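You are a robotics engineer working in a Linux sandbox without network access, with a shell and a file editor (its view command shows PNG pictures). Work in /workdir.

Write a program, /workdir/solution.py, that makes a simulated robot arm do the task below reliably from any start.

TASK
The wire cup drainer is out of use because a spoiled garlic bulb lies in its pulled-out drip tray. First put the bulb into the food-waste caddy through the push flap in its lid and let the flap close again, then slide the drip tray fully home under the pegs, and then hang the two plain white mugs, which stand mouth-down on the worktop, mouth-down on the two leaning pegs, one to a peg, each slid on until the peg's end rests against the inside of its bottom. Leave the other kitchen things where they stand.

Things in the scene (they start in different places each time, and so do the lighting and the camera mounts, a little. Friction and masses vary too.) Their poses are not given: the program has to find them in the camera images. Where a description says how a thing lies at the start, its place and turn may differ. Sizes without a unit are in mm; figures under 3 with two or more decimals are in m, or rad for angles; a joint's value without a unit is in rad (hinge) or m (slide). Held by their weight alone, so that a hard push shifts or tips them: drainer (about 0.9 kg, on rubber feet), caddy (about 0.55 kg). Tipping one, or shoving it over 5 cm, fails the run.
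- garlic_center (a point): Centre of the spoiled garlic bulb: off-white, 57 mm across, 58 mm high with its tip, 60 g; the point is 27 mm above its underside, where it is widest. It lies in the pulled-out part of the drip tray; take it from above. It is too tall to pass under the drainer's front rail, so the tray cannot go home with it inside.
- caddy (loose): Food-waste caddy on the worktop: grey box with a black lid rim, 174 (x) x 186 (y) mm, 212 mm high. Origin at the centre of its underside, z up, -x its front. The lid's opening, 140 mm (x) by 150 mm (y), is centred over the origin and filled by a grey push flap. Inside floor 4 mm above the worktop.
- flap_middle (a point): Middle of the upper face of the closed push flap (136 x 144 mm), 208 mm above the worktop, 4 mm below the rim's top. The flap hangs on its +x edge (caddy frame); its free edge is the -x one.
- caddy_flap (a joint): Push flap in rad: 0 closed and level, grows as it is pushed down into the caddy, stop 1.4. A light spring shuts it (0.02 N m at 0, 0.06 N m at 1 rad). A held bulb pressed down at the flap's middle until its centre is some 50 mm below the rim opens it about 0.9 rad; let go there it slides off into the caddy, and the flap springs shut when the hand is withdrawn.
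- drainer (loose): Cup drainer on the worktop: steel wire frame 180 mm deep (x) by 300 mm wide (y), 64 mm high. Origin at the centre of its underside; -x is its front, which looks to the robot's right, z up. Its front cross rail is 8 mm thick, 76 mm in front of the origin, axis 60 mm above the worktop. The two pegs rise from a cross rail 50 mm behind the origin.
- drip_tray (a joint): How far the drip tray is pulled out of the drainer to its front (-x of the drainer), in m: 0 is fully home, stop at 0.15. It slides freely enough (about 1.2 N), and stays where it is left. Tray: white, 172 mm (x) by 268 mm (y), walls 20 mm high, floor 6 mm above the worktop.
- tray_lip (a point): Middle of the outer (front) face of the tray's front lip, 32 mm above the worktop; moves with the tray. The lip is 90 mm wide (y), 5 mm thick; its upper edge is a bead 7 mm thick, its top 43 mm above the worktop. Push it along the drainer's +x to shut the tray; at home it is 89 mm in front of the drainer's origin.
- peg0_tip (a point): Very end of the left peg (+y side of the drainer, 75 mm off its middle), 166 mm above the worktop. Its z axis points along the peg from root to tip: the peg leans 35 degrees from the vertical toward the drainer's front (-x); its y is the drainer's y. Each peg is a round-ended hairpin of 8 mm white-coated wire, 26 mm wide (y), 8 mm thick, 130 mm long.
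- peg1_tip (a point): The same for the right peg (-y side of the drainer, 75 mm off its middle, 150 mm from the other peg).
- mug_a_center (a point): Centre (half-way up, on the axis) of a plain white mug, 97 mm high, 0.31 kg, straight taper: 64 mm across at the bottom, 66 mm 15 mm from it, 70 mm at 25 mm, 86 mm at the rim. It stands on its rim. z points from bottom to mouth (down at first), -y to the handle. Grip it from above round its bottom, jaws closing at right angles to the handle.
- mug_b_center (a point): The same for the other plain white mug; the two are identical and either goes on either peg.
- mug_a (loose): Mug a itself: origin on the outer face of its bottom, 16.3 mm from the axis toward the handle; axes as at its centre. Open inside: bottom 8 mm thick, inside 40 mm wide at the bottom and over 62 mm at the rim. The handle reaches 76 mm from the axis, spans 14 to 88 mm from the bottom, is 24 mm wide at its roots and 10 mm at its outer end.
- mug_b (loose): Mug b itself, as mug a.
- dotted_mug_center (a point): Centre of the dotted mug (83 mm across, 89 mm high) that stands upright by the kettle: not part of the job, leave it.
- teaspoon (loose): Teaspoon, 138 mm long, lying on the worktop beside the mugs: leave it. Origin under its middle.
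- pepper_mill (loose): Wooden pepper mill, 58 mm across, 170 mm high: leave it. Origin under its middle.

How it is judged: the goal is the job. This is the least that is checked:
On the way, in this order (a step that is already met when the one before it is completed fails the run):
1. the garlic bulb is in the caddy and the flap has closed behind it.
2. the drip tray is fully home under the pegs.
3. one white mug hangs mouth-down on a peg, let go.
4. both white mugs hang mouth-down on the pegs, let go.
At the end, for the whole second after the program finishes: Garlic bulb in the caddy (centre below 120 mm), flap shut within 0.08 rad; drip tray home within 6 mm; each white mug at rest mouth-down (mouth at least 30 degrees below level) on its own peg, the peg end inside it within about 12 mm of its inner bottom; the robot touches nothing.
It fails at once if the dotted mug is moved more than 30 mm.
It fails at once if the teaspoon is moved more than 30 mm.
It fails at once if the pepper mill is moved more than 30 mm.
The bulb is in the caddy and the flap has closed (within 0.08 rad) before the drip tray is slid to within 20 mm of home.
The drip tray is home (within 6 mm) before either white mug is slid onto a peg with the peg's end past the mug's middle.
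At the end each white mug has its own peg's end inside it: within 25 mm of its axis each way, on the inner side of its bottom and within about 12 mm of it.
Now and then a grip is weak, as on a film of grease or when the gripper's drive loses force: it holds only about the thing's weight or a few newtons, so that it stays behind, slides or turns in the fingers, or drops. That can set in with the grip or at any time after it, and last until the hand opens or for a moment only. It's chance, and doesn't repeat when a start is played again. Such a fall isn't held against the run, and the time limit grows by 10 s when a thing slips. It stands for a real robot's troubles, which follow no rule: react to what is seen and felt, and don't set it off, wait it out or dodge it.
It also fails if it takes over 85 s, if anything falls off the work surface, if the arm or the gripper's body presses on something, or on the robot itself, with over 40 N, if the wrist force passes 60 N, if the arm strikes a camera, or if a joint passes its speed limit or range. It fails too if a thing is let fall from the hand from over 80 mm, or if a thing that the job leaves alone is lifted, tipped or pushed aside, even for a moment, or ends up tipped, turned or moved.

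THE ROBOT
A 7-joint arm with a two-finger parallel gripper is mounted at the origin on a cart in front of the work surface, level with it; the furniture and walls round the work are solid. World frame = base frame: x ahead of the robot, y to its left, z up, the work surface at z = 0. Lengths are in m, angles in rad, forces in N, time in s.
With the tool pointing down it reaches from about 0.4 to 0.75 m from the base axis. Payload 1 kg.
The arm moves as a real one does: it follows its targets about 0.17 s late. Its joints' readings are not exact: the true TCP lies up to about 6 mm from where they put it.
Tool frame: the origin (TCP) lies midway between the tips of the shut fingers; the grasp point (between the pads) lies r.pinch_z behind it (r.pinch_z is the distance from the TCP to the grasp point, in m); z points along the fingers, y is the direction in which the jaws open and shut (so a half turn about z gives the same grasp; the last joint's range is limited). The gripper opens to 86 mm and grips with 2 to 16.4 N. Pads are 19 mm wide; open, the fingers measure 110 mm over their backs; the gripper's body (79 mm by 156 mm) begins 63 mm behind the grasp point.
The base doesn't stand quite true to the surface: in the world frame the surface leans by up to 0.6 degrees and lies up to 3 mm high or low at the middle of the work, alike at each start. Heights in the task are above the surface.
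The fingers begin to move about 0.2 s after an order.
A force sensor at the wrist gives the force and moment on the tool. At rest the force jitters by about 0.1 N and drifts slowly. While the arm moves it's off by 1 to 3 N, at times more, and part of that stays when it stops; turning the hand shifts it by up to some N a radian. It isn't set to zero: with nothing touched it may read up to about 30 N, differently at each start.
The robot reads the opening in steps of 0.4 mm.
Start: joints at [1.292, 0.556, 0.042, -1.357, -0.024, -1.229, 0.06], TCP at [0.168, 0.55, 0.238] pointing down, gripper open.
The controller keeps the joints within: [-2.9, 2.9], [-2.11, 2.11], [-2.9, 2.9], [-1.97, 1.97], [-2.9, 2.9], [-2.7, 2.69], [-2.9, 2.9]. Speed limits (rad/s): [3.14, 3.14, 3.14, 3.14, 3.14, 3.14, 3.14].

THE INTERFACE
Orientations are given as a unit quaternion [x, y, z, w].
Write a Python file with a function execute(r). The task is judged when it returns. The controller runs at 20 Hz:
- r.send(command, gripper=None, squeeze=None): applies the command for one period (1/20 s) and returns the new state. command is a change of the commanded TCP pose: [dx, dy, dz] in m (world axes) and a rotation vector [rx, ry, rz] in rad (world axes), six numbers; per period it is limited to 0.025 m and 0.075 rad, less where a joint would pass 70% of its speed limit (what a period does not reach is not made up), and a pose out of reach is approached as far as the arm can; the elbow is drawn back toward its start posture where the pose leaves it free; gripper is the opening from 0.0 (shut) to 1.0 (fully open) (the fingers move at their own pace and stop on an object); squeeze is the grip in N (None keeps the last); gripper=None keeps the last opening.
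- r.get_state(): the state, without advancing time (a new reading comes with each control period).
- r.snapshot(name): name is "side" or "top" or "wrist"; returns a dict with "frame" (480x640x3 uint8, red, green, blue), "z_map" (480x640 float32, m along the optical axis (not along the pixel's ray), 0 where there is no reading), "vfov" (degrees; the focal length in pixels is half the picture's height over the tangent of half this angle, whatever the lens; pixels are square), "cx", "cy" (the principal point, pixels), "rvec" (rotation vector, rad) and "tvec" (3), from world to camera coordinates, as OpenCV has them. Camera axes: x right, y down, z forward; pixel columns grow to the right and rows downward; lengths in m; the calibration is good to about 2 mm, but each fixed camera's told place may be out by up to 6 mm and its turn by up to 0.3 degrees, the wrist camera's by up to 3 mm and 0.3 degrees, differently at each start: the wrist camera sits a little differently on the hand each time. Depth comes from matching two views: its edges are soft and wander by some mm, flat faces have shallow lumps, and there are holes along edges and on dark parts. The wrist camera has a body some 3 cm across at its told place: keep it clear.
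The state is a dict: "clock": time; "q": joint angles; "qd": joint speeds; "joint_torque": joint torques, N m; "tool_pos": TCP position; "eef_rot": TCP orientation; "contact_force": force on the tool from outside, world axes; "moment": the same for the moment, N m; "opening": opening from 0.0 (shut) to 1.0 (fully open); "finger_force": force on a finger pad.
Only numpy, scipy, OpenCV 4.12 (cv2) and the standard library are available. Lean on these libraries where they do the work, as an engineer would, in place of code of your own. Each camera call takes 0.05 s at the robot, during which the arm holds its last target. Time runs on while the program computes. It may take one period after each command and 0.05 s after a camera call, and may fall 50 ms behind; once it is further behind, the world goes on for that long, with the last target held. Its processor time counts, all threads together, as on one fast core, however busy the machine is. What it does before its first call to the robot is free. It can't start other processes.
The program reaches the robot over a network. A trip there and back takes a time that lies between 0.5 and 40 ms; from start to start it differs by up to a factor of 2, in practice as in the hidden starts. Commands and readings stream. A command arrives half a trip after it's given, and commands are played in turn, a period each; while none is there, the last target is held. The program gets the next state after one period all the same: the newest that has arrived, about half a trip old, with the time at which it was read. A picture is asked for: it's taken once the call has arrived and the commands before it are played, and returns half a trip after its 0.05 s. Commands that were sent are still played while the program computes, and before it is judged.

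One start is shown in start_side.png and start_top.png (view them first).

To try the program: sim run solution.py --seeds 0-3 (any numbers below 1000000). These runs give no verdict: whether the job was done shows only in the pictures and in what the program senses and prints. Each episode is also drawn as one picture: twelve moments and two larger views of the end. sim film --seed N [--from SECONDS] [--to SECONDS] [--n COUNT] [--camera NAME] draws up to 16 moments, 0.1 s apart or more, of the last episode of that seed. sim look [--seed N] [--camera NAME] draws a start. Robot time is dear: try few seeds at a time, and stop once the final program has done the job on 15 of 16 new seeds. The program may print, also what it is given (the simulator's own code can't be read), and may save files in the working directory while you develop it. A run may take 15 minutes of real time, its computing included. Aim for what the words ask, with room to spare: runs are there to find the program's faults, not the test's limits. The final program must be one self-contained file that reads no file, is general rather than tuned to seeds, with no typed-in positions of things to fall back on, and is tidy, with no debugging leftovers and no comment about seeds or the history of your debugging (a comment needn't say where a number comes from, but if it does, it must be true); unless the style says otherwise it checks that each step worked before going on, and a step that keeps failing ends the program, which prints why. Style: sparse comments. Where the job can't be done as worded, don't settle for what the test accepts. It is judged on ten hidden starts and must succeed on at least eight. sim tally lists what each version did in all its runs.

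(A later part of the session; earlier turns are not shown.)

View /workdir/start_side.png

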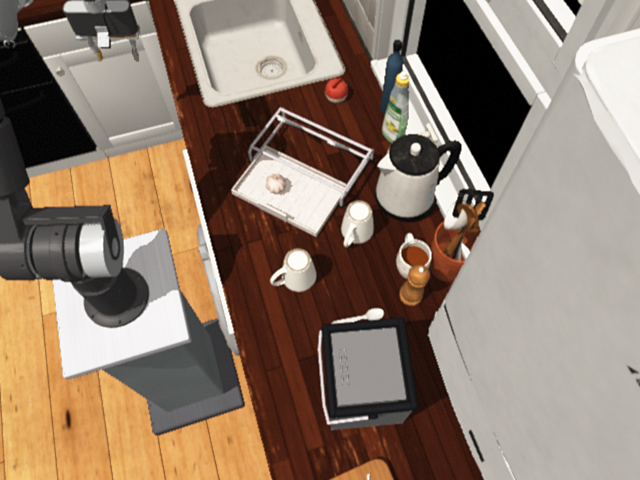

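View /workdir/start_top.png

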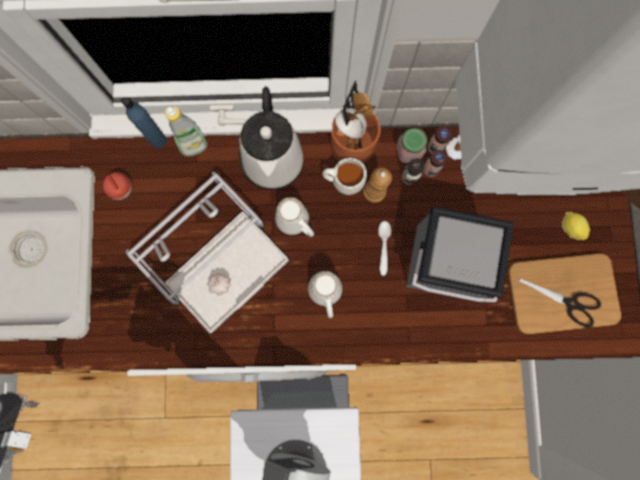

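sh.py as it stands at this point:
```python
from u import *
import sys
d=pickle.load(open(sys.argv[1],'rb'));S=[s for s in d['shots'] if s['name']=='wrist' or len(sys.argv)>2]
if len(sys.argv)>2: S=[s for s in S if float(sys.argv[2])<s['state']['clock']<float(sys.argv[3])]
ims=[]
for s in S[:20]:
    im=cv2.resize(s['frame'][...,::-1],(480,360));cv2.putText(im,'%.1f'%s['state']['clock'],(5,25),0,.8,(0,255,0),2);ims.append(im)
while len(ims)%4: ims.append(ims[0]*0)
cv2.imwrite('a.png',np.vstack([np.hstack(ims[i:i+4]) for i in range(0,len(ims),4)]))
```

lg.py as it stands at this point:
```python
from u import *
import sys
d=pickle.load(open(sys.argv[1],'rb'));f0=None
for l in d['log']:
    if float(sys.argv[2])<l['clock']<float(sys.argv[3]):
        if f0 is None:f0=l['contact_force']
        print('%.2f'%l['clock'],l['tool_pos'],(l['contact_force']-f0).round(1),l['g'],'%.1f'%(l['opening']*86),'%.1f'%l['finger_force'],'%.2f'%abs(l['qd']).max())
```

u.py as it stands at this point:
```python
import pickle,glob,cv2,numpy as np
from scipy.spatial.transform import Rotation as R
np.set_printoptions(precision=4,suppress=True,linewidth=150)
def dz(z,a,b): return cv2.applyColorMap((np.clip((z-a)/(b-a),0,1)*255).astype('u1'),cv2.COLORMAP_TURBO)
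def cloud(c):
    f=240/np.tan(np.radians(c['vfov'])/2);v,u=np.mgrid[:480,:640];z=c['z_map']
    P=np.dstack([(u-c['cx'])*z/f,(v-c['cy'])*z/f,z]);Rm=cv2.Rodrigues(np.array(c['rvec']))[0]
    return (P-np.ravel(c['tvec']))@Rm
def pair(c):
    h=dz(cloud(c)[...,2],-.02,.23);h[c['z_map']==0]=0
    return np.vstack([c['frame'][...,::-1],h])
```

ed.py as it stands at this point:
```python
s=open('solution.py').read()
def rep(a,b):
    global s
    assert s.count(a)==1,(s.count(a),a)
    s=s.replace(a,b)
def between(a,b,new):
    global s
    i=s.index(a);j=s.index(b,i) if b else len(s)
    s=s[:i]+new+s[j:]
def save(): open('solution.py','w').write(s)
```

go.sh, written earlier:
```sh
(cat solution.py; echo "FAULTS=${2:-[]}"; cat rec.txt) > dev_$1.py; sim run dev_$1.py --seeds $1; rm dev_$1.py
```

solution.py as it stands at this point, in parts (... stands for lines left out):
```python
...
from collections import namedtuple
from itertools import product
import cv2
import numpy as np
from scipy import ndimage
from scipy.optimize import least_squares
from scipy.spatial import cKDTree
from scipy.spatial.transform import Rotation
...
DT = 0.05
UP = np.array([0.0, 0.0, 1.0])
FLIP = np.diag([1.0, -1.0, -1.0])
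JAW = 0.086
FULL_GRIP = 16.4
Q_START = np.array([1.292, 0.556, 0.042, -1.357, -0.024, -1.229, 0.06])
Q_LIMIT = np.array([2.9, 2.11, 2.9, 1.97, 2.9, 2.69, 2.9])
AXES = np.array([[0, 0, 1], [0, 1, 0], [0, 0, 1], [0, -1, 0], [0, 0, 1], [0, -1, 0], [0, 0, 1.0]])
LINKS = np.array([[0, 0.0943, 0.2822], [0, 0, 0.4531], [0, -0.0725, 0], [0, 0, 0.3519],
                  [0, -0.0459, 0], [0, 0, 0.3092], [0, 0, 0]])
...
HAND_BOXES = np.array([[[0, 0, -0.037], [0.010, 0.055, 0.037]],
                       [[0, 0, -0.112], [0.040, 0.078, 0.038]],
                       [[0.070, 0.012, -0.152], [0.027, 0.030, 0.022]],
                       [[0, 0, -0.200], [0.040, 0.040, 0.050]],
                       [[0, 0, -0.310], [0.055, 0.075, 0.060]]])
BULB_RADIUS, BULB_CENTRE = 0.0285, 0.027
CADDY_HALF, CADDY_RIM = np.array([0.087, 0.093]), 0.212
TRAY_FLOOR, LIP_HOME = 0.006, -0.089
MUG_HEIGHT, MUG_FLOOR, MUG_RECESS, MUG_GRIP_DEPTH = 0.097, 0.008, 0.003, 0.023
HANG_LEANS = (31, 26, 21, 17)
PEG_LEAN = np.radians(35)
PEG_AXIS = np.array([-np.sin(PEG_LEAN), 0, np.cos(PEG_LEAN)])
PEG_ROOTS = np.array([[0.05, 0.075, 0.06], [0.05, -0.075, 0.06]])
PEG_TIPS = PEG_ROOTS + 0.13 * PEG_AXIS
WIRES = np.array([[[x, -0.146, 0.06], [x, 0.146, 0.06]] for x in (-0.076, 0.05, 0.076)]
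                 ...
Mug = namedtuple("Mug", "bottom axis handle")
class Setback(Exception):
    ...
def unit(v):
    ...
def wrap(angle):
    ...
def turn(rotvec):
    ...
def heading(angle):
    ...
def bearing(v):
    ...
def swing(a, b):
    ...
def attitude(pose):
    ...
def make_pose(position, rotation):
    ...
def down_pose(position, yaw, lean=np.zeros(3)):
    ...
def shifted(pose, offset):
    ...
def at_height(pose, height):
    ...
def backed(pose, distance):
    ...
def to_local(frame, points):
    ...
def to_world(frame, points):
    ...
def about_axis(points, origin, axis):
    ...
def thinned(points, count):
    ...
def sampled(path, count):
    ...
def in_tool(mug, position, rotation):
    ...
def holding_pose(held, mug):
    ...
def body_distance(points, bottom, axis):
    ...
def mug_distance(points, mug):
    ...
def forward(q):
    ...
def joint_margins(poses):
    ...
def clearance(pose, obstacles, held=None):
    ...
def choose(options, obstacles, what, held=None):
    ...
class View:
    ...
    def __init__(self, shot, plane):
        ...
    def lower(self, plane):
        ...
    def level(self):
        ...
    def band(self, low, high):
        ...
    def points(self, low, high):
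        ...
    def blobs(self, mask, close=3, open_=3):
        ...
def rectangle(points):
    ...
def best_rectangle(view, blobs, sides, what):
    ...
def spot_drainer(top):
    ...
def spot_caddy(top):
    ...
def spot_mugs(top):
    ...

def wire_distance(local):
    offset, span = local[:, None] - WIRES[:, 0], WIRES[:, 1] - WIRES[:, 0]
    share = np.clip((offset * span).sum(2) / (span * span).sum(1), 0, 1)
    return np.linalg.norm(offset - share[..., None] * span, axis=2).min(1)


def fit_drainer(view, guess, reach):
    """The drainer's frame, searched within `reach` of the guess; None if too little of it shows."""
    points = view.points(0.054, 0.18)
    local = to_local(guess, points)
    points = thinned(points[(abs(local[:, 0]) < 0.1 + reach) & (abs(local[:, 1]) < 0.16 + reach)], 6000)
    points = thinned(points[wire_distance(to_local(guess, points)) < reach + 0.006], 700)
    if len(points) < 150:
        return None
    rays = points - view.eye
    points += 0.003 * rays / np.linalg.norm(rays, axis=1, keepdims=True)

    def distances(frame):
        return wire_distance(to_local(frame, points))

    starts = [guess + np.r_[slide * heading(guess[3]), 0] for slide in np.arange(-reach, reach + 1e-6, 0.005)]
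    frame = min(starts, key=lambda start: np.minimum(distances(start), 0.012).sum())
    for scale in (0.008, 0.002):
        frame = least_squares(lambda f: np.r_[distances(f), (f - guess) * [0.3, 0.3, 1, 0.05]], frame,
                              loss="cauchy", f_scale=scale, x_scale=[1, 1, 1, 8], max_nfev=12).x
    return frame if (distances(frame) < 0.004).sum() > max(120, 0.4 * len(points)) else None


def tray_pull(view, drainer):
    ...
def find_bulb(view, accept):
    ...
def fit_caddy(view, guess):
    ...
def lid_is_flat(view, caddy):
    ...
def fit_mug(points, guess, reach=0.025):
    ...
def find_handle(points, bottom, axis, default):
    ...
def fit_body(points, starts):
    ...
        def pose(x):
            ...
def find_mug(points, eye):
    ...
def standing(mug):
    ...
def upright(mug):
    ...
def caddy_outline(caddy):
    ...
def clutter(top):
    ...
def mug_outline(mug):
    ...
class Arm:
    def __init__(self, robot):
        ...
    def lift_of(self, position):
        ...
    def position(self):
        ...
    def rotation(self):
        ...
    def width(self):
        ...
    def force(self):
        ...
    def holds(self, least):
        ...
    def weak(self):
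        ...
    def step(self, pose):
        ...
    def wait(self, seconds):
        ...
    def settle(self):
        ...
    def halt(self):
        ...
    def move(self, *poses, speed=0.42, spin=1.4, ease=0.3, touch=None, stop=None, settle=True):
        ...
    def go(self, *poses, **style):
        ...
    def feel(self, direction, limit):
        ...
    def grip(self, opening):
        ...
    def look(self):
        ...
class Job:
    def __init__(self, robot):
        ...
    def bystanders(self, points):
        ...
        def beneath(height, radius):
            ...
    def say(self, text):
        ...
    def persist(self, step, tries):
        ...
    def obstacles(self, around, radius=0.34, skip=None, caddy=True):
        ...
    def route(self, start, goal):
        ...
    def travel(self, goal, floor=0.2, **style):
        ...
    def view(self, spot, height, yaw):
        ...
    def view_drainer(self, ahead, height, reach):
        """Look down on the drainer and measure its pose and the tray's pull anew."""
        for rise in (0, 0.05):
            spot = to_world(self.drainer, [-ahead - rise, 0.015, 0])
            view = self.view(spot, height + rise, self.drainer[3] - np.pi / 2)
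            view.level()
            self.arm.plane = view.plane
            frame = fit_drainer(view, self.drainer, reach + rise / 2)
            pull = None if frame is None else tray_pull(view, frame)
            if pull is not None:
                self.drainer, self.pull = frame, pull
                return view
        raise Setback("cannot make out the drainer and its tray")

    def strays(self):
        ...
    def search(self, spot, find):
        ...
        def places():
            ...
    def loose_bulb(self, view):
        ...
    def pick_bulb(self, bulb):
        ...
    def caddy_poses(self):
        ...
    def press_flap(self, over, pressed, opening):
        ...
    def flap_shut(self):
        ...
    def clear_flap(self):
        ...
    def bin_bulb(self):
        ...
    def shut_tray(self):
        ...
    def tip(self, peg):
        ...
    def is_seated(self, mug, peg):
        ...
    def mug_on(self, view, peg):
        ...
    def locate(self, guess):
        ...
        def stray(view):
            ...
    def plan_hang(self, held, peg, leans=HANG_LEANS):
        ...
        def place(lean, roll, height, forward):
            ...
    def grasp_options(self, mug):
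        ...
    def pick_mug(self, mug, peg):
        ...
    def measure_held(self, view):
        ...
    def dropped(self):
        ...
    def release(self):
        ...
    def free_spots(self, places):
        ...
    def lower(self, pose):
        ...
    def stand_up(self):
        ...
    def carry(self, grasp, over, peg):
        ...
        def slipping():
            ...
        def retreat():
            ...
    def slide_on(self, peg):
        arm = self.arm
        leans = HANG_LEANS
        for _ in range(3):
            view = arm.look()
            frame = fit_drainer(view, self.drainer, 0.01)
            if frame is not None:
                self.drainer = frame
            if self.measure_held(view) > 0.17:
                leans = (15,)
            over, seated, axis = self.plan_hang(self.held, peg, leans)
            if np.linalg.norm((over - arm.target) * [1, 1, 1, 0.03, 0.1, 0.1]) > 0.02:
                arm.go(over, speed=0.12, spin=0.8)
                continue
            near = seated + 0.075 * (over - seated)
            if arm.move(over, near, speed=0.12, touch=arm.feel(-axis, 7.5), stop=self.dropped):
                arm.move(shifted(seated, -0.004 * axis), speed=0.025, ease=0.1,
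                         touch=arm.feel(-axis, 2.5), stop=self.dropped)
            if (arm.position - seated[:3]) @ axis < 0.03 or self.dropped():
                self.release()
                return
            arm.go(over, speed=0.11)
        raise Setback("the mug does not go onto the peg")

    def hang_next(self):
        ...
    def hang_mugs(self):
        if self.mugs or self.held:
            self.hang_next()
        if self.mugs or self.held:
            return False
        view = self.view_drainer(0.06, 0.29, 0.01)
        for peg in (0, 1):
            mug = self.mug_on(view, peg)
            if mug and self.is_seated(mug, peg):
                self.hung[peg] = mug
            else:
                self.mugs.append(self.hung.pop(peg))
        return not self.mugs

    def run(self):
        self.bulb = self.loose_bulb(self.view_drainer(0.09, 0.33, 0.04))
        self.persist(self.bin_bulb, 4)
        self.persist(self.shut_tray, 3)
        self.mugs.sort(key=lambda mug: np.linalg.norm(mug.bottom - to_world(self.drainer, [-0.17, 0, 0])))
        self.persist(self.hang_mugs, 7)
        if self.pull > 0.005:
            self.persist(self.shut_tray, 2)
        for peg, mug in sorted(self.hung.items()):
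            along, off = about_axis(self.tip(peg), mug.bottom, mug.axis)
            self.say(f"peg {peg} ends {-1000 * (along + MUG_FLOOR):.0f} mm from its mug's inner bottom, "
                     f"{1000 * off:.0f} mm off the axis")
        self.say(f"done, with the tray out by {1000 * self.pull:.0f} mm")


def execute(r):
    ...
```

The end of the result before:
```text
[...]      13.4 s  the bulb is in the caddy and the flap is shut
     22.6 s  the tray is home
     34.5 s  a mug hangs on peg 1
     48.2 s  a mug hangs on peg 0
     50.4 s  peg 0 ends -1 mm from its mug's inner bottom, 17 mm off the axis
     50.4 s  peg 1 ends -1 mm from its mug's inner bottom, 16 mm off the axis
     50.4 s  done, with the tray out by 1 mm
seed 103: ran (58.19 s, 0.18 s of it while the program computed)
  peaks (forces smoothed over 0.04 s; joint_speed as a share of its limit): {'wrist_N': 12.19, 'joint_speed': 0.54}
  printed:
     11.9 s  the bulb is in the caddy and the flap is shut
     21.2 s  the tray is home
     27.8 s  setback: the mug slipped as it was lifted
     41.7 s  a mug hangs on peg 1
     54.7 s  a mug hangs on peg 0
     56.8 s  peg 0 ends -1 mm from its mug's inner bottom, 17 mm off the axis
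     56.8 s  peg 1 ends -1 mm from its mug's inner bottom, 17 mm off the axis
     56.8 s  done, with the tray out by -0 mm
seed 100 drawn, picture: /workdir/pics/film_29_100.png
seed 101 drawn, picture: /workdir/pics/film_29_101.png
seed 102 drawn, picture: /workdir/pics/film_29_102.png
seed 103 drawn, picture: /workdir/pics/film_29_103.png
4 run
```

```bash
cd /workdir; sim film --seed 100 --n 2 --camera top; ls -t pics | head -3; python3 -c "
import cv2,glob,os
f=max(glob.glob('pics/*'),key=os.path.getmtime);print(f,cv2.imread(f).shape);cv2.imwrite('a.png',cv2.imread(f))"
```

View /workdir/a.png

View /workdir/pics/film_29_103.png

```text
picture: /workdir/pics/part_0_100.png
part_0_100.png
film_29_103.png
film_29_102.png
pics/part_0_100.png (450, 1200, 3)
```

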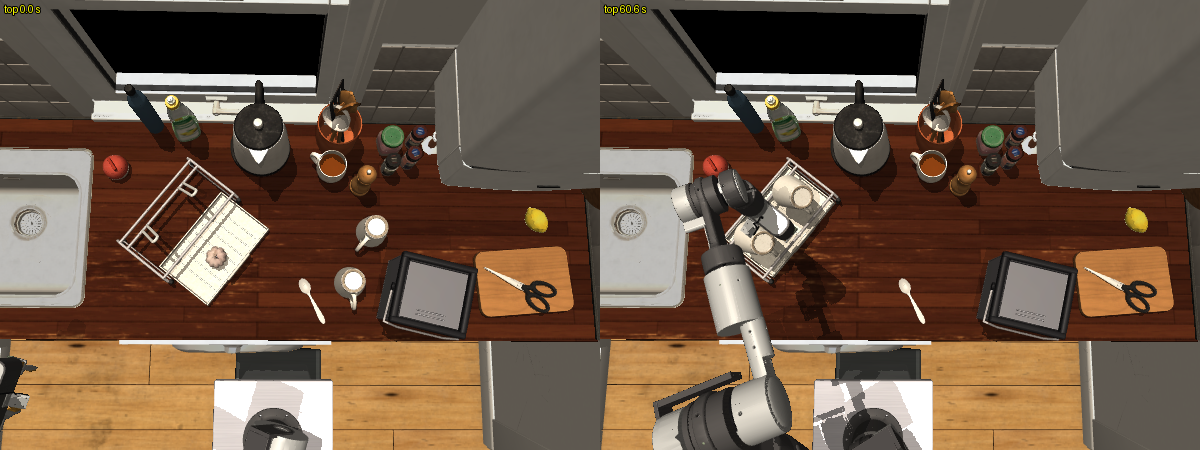

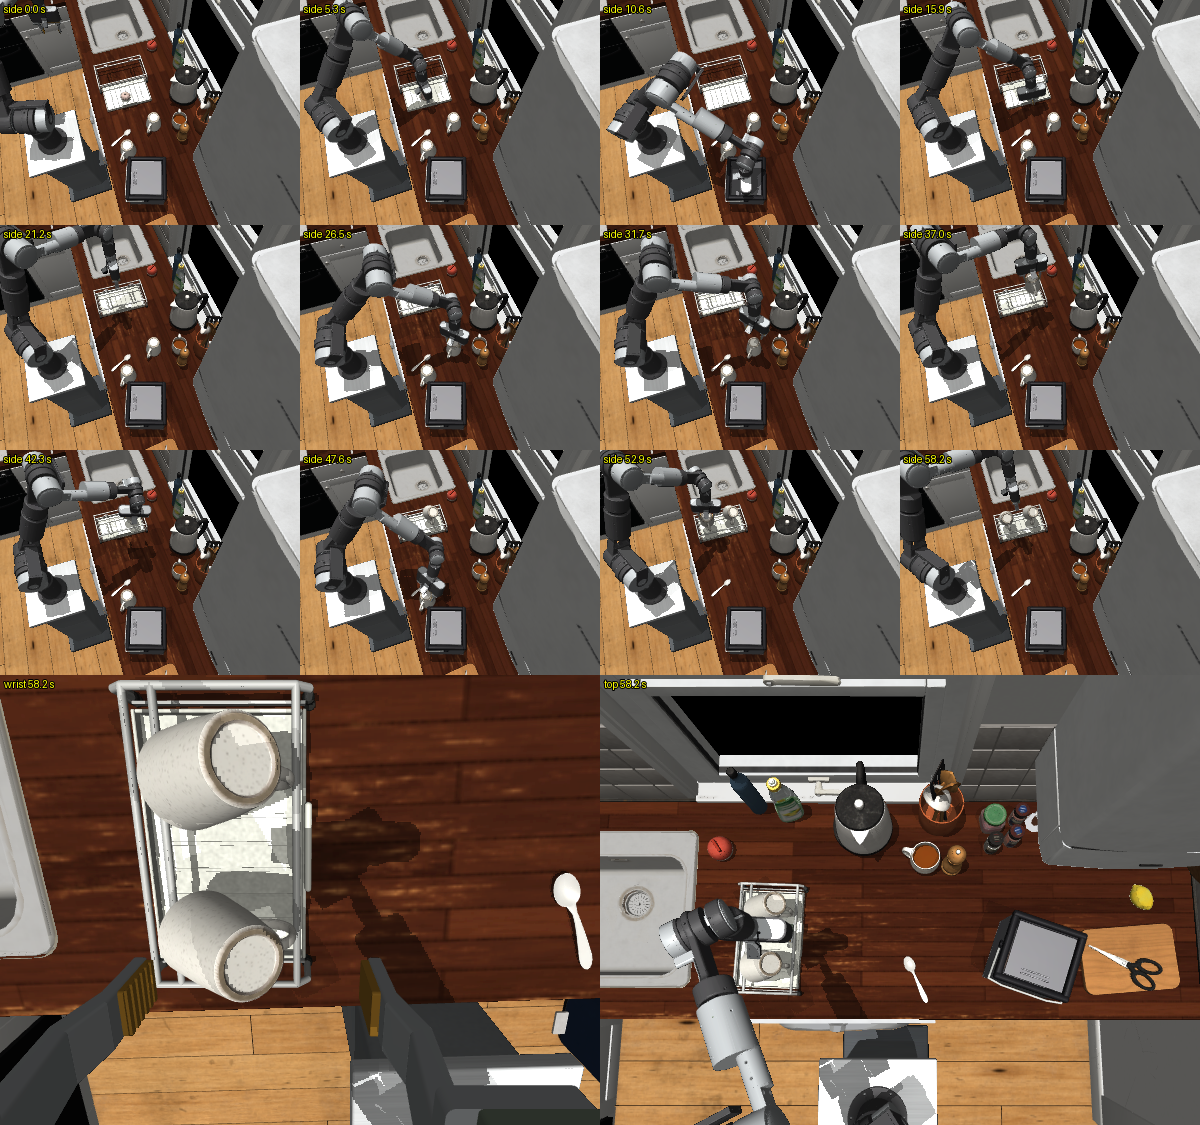

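```bash
cd /workdir; md5sum solution.py; sim run solution.py --seeds 104-109 | grep -v drawn
```

```text
f77f1f4c73476ad8a43e027dfbedf2ba  solution.py
seed 104: ran (58.91 s, 0.11 s of it while the program computed)
  peaks (forces smoothed over 0.04 s; joint_speed as a share of its limit): {'wrist_N': 11.54, 'joint_speed': 0.58}
  printed:
     13.5 s  the bulb is in the caddy and the flap is shut
     22.6 s  the tray is home
     28.6 s  setback: the mug slipped as it was lifted
     41.8 s  a mug hangs on peg 1
     55.2 s  a mug hangs on peg 0
     57.5 s  peg 0 ends -1 mm from its mug's inner bottom, 16 mm off the axis
     57.5 s  peg 1 ends -1 mm from its mug's inner bottom, 16 mm off the axis
     57.5 s  done, with the tray out by 1 mm
seed 105: ran (62.11 s, 0.13 s of it while the program computed)
  peaks (forces smoothed over 0.04 s; joint_speed as a share of its limit): {'wrist_N': 10.42, 'joint_speed': 0.54}
  printed:
     13.3 s  the bulb is in the caddy and the flap is shut
     22.9 s  the tray is home
     28.9 s  setback: the mug slipped as it was lifted
     42.5 s  a mug hangs on peg 1
     55.5 s  a mug hangs on peg 0
     59.4 s  setback: cannot make out the drainer and its tray
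     60.7 s  peg 0 ends 1 mm from its mug's inner bottom, 17 mm off the axis
     60.7 s  peg 1 ends 0 mm from its mug's inner bottom, 18 mm off the axis
     60.7 s  done, with the tray out by 1 mm
seed 106: ran (52.92 s, 0.12 s of it while the program computed)
  peaks (forces smoothed over 0.04 s; joint_speed as a share of its limit): {'wrist_N': 8.63, 'joint_speed': 0.53}
  printed:
     13.0 s  the bulb is in the caddy and the flap is shut
     23.0 s  the tray is home
     35.3 s  a mug hangs on peg 1
     49.2 s  a mug hangs on peg 0
     51.5 s  peg 0 ends -0 mm from its mug's inner bottom, 18 mm off the axis
     51.5 s  peg 1 ends 0 mm from its mug's inner bottom, 17 mm off the axis
     51.5 s  done, with the tray out by 0 mm
seed 107: ran (51.5 s, 0.13 s of it while the program computed)
  peaks (forces smoothed over 0.04 s; joint_speed as a share of its limit): {'wrist_N': 10.24, 'joint_speed': 0.54}
  printed:
     13.3 s  the bulb is in the caddy and the flap is shut
     22.2 s  the tray is home
     34.5 s  a mug hangs on peg 1
     47.9 s  a mug hangs on peg 0
     50.1 s  peg 0 ends 1 mm from its mug's inner bottom, 17 mm off the axis
     50.1 s  peg 1 ends -0 mm from its mug's inner bottom, 16 mm off the axis
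     50.1 s  done, with the tray out by 0 mm
seed 108: ran (59.86 s, 0.1 s of it while the program computed)
  peaks (forces smoothed over 0.04 s; joint_speed as a share of its limit): {'wrist_N': 14.2, 'joint_speed': 0.55}
  printed:
     13.7 s  the bulb is in the caddy and the flap is shut
     23.0 s  the tray is home
     35.2 s  a mug hangs on peg 1
     42.4 s  setback: the mug slipped as it was lifted
     56.2 s  a mug hangs on peg 0
     58.5 s  peg 0 ends -1 mm from its mug's inner bottom, 16 mm off the axis
     58.5 s  peg 1 ends -1 mm from its mug's inner bottom, 15 mm off the axis
     58.5 s  done, with the tray out by -1 mm
seed 109: ran (60.44 s, 0.12 s of it while the program computed)
  peaks (forces smoothed over 0.04 s; joint_speed as a share of its limit): {'wrist_N': 6.52, 'joint_speed': 0.55}
  printed:
     13.8 s  the bulb is in the caddy and the flap is shut
     23.3 s  the tray is home
     35.7 s  a mug hangs on peg 1
     49.0 s  a mug hangs on peg 0
     52.6 s  setback: cannot make out the drainer and its tray
     54.4 s  setback: cannot make out the drainer and its tray
     56.2 s  setback: cannot make out the drainer and its tray
     58.0 s  setback: cannot make out the drainer and its tray
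     59.1 s  peg 0 ends -0 mm from its mug's inner bottom, 18 mm off the axis
     59.1 s  peg 1 ends -0 mm from its mug's inner bottom, 17 mm off the axis
     59.1 s  done, with the tray out by 1 mm
6 run
```

```bash
cd /workdir; rm data/r_9* ; sh go.sh 104,105,108,109 | grep -v drawn
```

```text
seed 104: ran (52.91 s, 0.57 s of it while the program computed)
  peaks (forces smoothed over 0.04 s; joint_speed as a share of its limit): {'wrist_N': 4.69, 'joint_speed': 0.57}
  printed:
    faults {}
     13.5 s  the bulb is in the caddy and the flap is shut
     22.7 s  the tray is home
     35.5 s  a mug hangs on peg 1
     49.1 s  a mug hangs on peg 0
     51.4 s  peg 0 ends -1 mm from its mug's inner bottom, 18 mm off the axis
     51.4 s  peg 1 ends -1 mm from its mug's inner bottom, 17 mm off the axis
     51.4 s  done, with the tray out by 1 mm
    data/r_2577914023.pkl
seed 105: ran (53.86 s, 0.63 s of it while the program computed)
  peaks (forces smoothed over 0.04 s; joint_speed as a share of its limit): {'wrist_N': 7.42, 'joint_speed': 0.54}
  printed:
    faults {}
     13.4 s  the bulb is in the caddy and the flap is shut
     23.2 s  the tray is home
     36.5 s  a mug hangs on peg 1
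     49.7 s  a mug hangs on peg 0
     52.4 s  peg 0 ends 1 mm from its mug's inner bottom, 17 mm off the axis
     52.4 s  peg 1 ends 1 mm from its mug's inner bottom, 18 mm off the axis
     52.4 s  done, with the tray out by 1 mm
    data/r_2598218589.pkl
seed 108: ran (53.74 s, 0.62 s of it while the program computed)
  peaks (forces smoothed over 0.04 s; joint_speed as a share of its limit): {'wrist_N': 7.0, 'joint_speed': 0.54}
  printed:
    faults {}
     13.8 s  the bulb is in the caddy and the flap is shut
     23.0 s  the tray is home
     35.6 s  a mug hangs on peg 1
     49.9 s  a mug hangs on peg 0
     52.2 s  peg 0 ends -1 mm from its mug's inner bottom, 16 mm off the axis
     52.2 s  peg 1 ends -1 mm from its mug's inner bottom, 17 mm off the axis
     52.2 s  done, with the tray out by -0 mm
    data/r_2580901949.pkl
seed 109: ran (70.03 s, 0.94 s of it while the program computed)
  peaks (forces smoothed over 0.04 s; joint_speed as a share of its limit): {'wrist_N': 13.75, 'joint_speed': 0.55}
  printed:
    faults {}
     13.8 s  the bulb is in the caddy and the flap is shut
     23.3 s  the tray is home
     35.8 s  a mug hangs on peg 1
     45.2 s  setback: the mug slipped or was knocked on the way
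     57.0 s  a mug hangs on peg 0
     60.7 s  setback: cannot make out the drainer and its tray
     62.6 s  setback: cannot make out the drainer and its tray
     64.5 s  setback: cannot make out the drainer and its tray
     66.4 s  setback: cannot make out the drainer and its tray
     68.3 s  setback: cannot make out the drainer and its tray
    Stopped: hang_mugs keeps failing: cannot make out the drainer and its tray
    data/r_2634407629.pkl
4 run
```

```bash
cd /workdir; python3 sh.py data/r_2634407629.pkl 44 63; python3 lg.py data/r_2634407629.pkl 41.6 45.3 | awk 'NR%2'; cat > t4.py <<'E'
from u import *
import solution as S,sys
src=open('solution.py').read().replace("    return frame if (distances","    print('inl',(distances(frame) < 0.004).sum(),len(points),end=' ')\n    return frame if (distances")
N={};exec(src,N)
for f in sorted(glob.glob('data/r_2[5-6]???????*')):
    d=pickle.load(open(f,'rb'));top=S.View(d['shots'][0],None);g=S.spot_drainer(top)
    for s in d['shots'][2:]:
        if s['name']=='wrist' and s['state']['tool_pos'][2]>.25 and s['state']['tool_pos'][1]>.05 and s['state']['opening']>.9:
            v=S.View(s,top.plane);v.level();fr=N['fit_drainer'](v,g,.04 if s['state']['clock']<25 else .01)
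            print(round(s['state']['clock'],1),fr,fr is not None and S.tray_pull(v,fr))
            if fr is not None:g=fr
E
python3 t4.py
```

View /workdir/a.png

```text
41.62 [ 0.602  -0.1695  0.1038] [0. 0. 0.] 0.0 67.9 16.0 0.09
41.72 [ 0.6017 -0.1693  0.1058] [-0.1 -0.1 -0.4] 0.0 67.9 16.0 0.02
41.82 [ 0.6017 -0.1692  0.1066] [-0.3  0.1 -0.5] 0.0 67.9 16.0 0.01
41.98 [ 0.6022 -0.1693  0.1073] [-0.2  0.1 -0.4] 0.0 67.9 16.0 0.00
42.08 [ 0.6022 -0.1692  0.1078] [-0.4 -0.1 -0.5] 0.0 67.9 16.0 0.02
42.18 [ 0.603  -0.1688  0.1104] [ 0.2  0.1 -0.8] 0.0 67.9 16.0 0.11
42.28 [ 0.599  -0.1649  0.1144] [ 0.1 -2.1  0.6] 0.0 67.9 16.0 0.32
42.38 [ 0.5916 -0.1475  0.1162] [-1.4 -0.8 -0.2] 0.0 67.9 16.0 0.48
42.48 [ 0.5841 -0.1232  0.1186] [ 1.5  0.7 -1.4] 0.0 65.3 16.0 0.54
42.58 [ 0.574  -0.0967  0.1193] [ 0.   0.5 -1. ] 0.0 65.3 16.0 0.46
42.68 [ 0.5687 -0.079   0.1191] [-1.1  2.7  0.2] 0.0 65.3 16.1 0.19
42.78 [ 0.5679 -0.0793  0.1155] [ 0.4 -0.3 -0.7] 0.0 65.3 16.0 0.12
42.88 [ 0.568  -0.0785  0.1114] [0.  0.1 0.4] 0.0 65.3 16.1 0.15
42.98 [ 0.5669 -0.0783  0.1047] [-0.2  0.5 -0.5] 0.0 65.3 16.0 0.07
43.08 [ 0.5655 -0.0802  0.1023] [-0.7 -0.4 -0.2] 0.0 65.3 16.1 0.04
43.18 [ 0.566  -0.0798  0.1012] [ 0.  -0.2 -0.7] 0.0 65.3 16.0 0.03
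43.28 [ 0.5655 -0.0788  0.1005] [-0.6  0.1 -0.2] 0.0 65.3 16.0 0.02
43.38 [ 0.5661 -0.0793  0.0986] [-0.5  0.  -0. ] 0.0 65.3 16.0 0.07
43.48 [ 0.5657 -0.079   0.095 ] [-0.3 -0.1 -0.7] 0.0 65.3 16.0 0.06
43.58 [ 0.5651 -0.0788  0.0907] [-0.4 -0.4 -0.4] 0.0 65.3 16.0 0.09
43.68 [ 0.5663 -0.079   0.0875] [-0.1 -0.2  1.6] 0.0 65.3 16.2 0.08
43.78 [ 0.5667 -0.0792  0.0861] [-2.3  1.8 13.5] 0.0 65.3 17.0 0.03
43.88 [ 0.5668 -0.0792  0.086 ] [-2.3  1.8 15.1] 1.0 65.3 17.2 0.01
43.98 [ 0.5667 -0.0792  0.086 ] [-1.1  1.2 13.6] 1.0 65.3 17.0 0.01
44.08 [ 0.5641 -0.0789  0.0832] [-1.   0.5  2.1] 1.0 74.0 0.0 0.04
44.18 [ 0.5658 -0.0797  0.0855] [0.2 0.3 3.5] 1.0 84.5 0.0 0.04
44.28 [ 0.5645 -0.0789  0.0844] [-0.8 -0.1  2.2] 1.0 85.9 0.0 0.04
44.38 [ 0.5661 -0.0793  0.0858] [ 0.2 -0.   2.8] 1.0 85.9 0.0 0.03
44.48 [ 0.5658 -0.0791  0.0858] [-0.5 -0.1  2.3] 1.0 85.9 0.0 0.03
44.58 [ 0.5656 -0.0791  0.0867] [-0.2 -0.   2.8] 1.0 85.9 0.0 0.12
44.68 [ 0.5636 -0.0787  0.0922] [-0.6  0.2  1.3] 1.0 85.9 0.0 0.26
44.78 [ 0.5659 -0.0792  0.1085] [0.1 1.4 2.1] 1.0 85.9 0.0 0.33
44.88 [ 0.5667 -0.0794  0.1259] [-0.5  0.9  2.9] 1.0 85.9 0.0 0.35
44.98 [ 0.567  -0.0797  0.141 ] [-0.7  0.9  2.4] 1.0 85.9 0.0 0.26
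45.08 [ 0.5671 -0.0797  0.1506] [-0.1  0.2  2.7] 1.0 85.9 0.0 0.14
45.18 [ 0.5665 -0.0797  0.154 ] [-0.5 -0.1  2.7] 1.0 85.9 0.0 0.06
45.28 [ 0.5661 -0.0794  0.1549] [-0.6  0.2  2.6] 1.0 85.9 0.0 0.02
inl 581 690 2.6 [ 0.5867  0.2582 -0.      1.1839] 0.12394603526837625
inl 534 618 22.7 [0.5862 0.261  0.0005 1.1841] 0.0012195532167323109
inl 296 594 51.5 [0.5874 0.2598 0.0006 1.1865] 0.0011739125268762224
inl 558 650 2.6 [ 0.6134  0.3137 -0.0004  1.1116] 0.11859225887726937
inl 546 613 23.0 [0.6126 0.3142 0.0002 1.1144] 0.001327184781963503
inl 257 562 52.3 [0.6126 0.313  0.0005 1.1152] -4.723040226092823e-05
inl 520 648 2.7 [ 0.5975  0.2662 -0.0001  1.0206] 0.1306873723331068
inl 595 698 23.3 [0.5984 0.2692 0.0004 1.0244] 0.0016644394987102018
inl 260 560 52.4 [0.599  0.2678 0.0006 1.0276] 0.0008309582126081461
inl 534 613 23.4 [0.6001 0.2851 0.0003 1.1108] 0.0007778243746056068
inl 261 607 59.4 [0.6003 0.2838 0.0003 1.1101] -0.0002870841550748904
inl 269 654 60.8 [ 0.6001  0.2839 -0.0003  1.1112] 0.0008024800089177359
inl 304 656 61.9 [0.6002 0.2841 0.0002 1.1103] 9.49729127316945e-06
inl 266 636 62.7 [ 0.6006  0.2839 -0.0001  1.1099] 0.0009071865842401744
inl 313 690 63.7 [0.6002 0.2842 0.0002 1.1106] 5.010403354890891e-05
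inl 279 668 64.5 [ 0.6003  0.2839 -0.      1.1089] 0.0003029996596925072
inl 319 692 65.6 [0.6002 0.2839 0.0002 1.1114] -0.00011102728353301616
inl 284 653 66.5 [ 0.6004  0.2839 -0.0001  1.1093] 0.00096388552261302
inl 309 685 67.5 [0.6002 0.2842 0.0002 1.1104] -0.0005292920844016391
inl 281 651 68.4 [ 0.6002  0.2837 -0.0001  1.1115] 0.00046124402196215386
```

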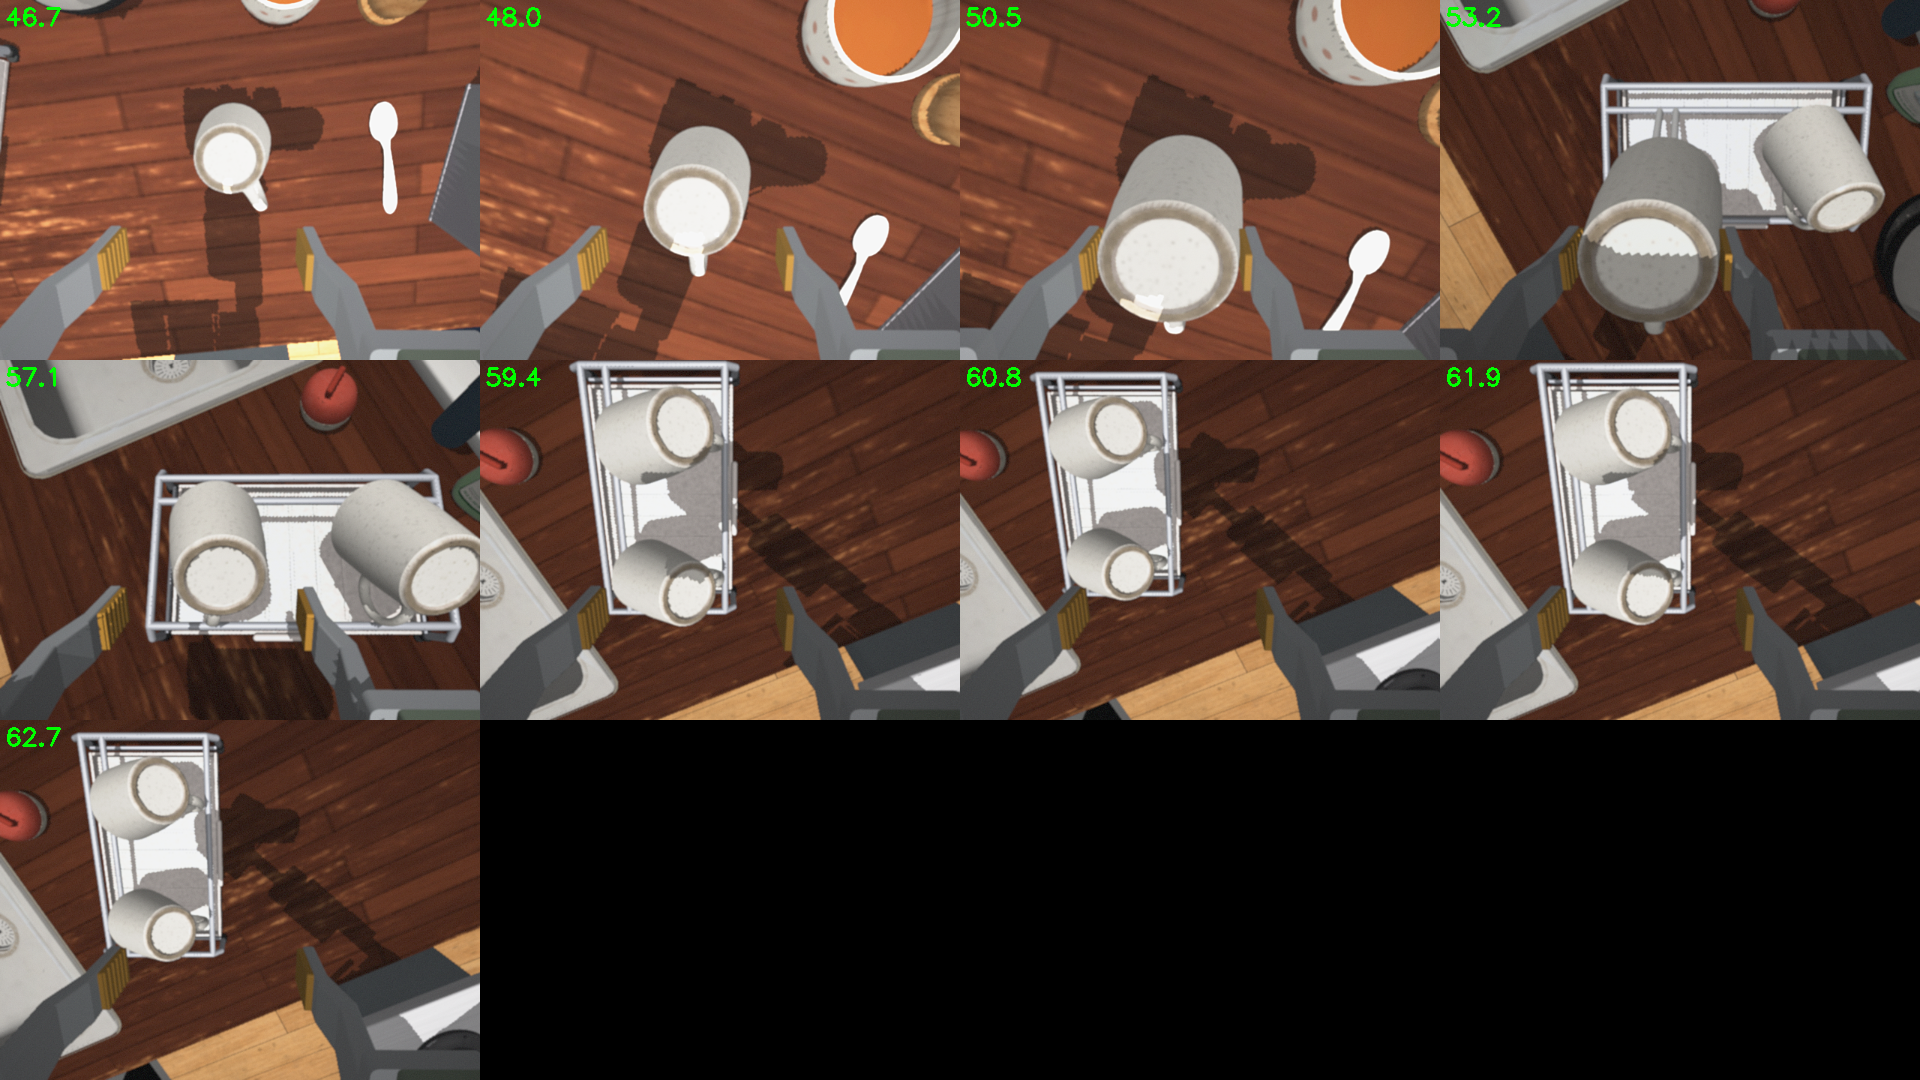

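```bash
cd /workdir; python3 - <<'E'
from ed import *
rep("def fit_drainer(view, guess, reach):","def fit_drainer(view, guess, reach, mugs):")
rep('''    points = thinned(points[wire_distance(''','''    for mug in mugs:
        points = points[mug_distance(points, mug) > 0.008]
    points = thinned(points[wire_distance(''')
rep("< 0.16 + reach)], 6000)","< 0.16 + reach)], 12000)")
rep("reach + rise / 2)","reach + rise / 2, self.hung.values())")
rep("fit_drainer(view, self.drainer, 0.01)","fit_drainer(view, self.drainer, 0.01, self.hung.values())")
rep('''{-1000 * (along + MUG_FLOOR):.0f} mm from''','''{1000 * abs(along + MUG_FLOOR):.0f} mm from''')
rep("{1000 * self.pull:.0f} mm\")\n\n\ndef","{1000 * max(self.pull, 0):.0f} mm\")\n\n\ndef")
rep('''        view = self.view_drainer(0.06, 0.29, 0.01)
        for peg in (0, 1):
            mug = self.mug_on(view, peg)
            if mug and self.is_seated(mug, peg):
                self.hung[peg] = mug
            else:
''','''        view = self.view_drainer(0.06, 0.29, 0.01)
        for peg in (0, 1):
            mug = self.mug_on(view, peg)
            if mug and self.is_seated(mug, peg):
                self.hung[peg] = mug
            else:
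''')
save()
E
cat > t4.py <<'E'
from u import *
import solution as S,sys
src=open('solution.py').read().replace("    return frame if (distances","    print('inl',(distances(frame) < 0.004).sum(),len(points),end=' ')\n    return frame if (distances")
N={};exec(src,N);ims=[]
for f in sorted(glob.glob('data/r_2[5-6]???????*')):
    d=pickle.load(open(f,'rb'));top=S.View(d['shots'][0],None);g=S.spot_drainer(top);hung=[]
    for s in d['shots'][2:]:
        if s['name']=='wrist' and s['state']['tool_pos'][2]>.25 and s['state']['tool_pos'][1]>.05:
            v=S.View(s,top.plane);v.level();t=s['state']['clock'];hung=[]
            if t>25:
              for peg in (0,1):
                ax=S.unit(S.UP-.45*S.heading(g[3]));m=S.fit_mug(v.points(.07,.22),S.Mug(S.to_world(g,S.PEG_TIPS[peg])+.008*ax,ax,-S.heading(g[3])),.03)
                if m: hung.append(m)
            fr=N['fit_drainer'](v,g,.04 if t<25 else .01,hung)
            print(round(t,1),len(hung),fr,fr is not None and S.tray_pull(v,fr))
            if fr is not None:g=fr
    im=np.zeros((600,600,3),'u1')
    for s in d['shots'][-3:]:
        if s['state']['opening']<.9: continue
        v=S.View(s,top.plane);v.level();L=S.to_local(g,v.points(.03,.2));L=L[(abs(L[:,1]+.075)<.06)&(abs(L[:,0])<.099)]
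        im[(600-L[:,2]*3000).astype(int),(L[:,0]*3000+300).astype(int)]=255
    cv2.circle(im,(72,420),12,(0,0,255));cv2.line(im,(450,420),(226,100),(0,255,0));ims.append(im)
cv2.imwrite('a.png',np.hstack(ims))
E
python3 t4.py
```

View /workdir/a.png

```text
inl 581 690 2.6 0 [ 0.5867  0.2582 -0.      1.1839] 0.12394603526837625
inl 588 665 22.7 0 [0.5862 0.2609 0.0005 1.1847] 0.00111861377161801
inl 602 678 31.8 0 [0.5878 0.2585 0.0005 1.1845] None
inl 494 566 45.3 1 [0.5874 0.258  0.0004 1.1817] 0.0007237575853522304
inl 585 669 51.5 2 [0.5876 0.2597 0.0002 1.1848] 0.0011815671177440035
inl 564 650 2.6 0 [ 0.6134  0.3137 -0.0003  1.1125] 0.11849668828946469
inl 593 661 23.0 0 [0.6125 0.3141 0.0002 1.1143] 0.0011672677376606821
inl 596 662 31.9 0 [0.6155 0.311  0.0002 1.114 ] 0.0003582555831494888
inl 501 565 45.9 1 [0.6142 0.311  0.     1.1145] -0.00010231359611545532
inl 510 588 52.3 2 [ 0.6128  0.3133 -0.      1.1146] 0.0002971377382642998
inl 520 648 2.7 0 [ 0.5975  0.2662 -0.0001  1.0206] 0.1306873723331068
inl 595 698 23.3 0 [0.5984 0.2692 0.0004 1.0244] 0.0016644394987102018
inl 576 666 32.3 0 [0.6027 0.2692 0.0006 1.0219] None
inl 537 604 46.1 1 [0.6028 0.2714 0.0006 1.0205] None
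inl 542 635 52.4 2 [0.5991 0.2679 0.0003 1.0257] 0.0009420091913446699
inl 590 660 23.4 0 [0.6002 0.2852 0.0002 1.1092] 0.0008517649238891645
inl 585 653 32.1 0 [0.6058 0.288  0.0001 1.1074] None
inl 611 683 53.2 1 [ 0.6045  0.2876 -0.0001  1.1071] -0.00012178545475821645
inl 526 606 59.4 2 [ 0.6004  0.2842 -0.0002  1.1097] 9.32500072064607e-05
inl 545 660 60.8 2 [ 0.6003  0.2844 -0.0007  1.1091] 0.0013252825960762826
inl 532 597 61.9 2 [ 0.6     0.2843 -0.0002  1.1089] 7.401938440701472e-05
inl 556 653 62.7 2 [ 0.6007  0.2841 -0.0005  1.1082] 0.00110427577610199
inl 536 613 63.7 2 [ 0.6002  0.2846 -0.0002  1.1075] 0.000350364349202853
inl 575 692 64.5 2 [ 0.6004  0.2843 -0.0007  1.1068] 0.0007397364888409586
inl 545 620 65.6 2 [ 0.6002  0.2844 -0.0002  1.1109] 0.0002461683291183764
inl 553 658 66.5 2 [ 0.6005  0.2843 -0.0007  1.1079] 0.0013372101802853614
inl 535 606 67.5 2 [ 0.6002  0.2844 -0.0002  1.11  ] -0.00036465659241741166
inl 578 673 68.4 2 [ 0.6004  0.284  -0.0006  1.1067] 0.0008959858560561862
```

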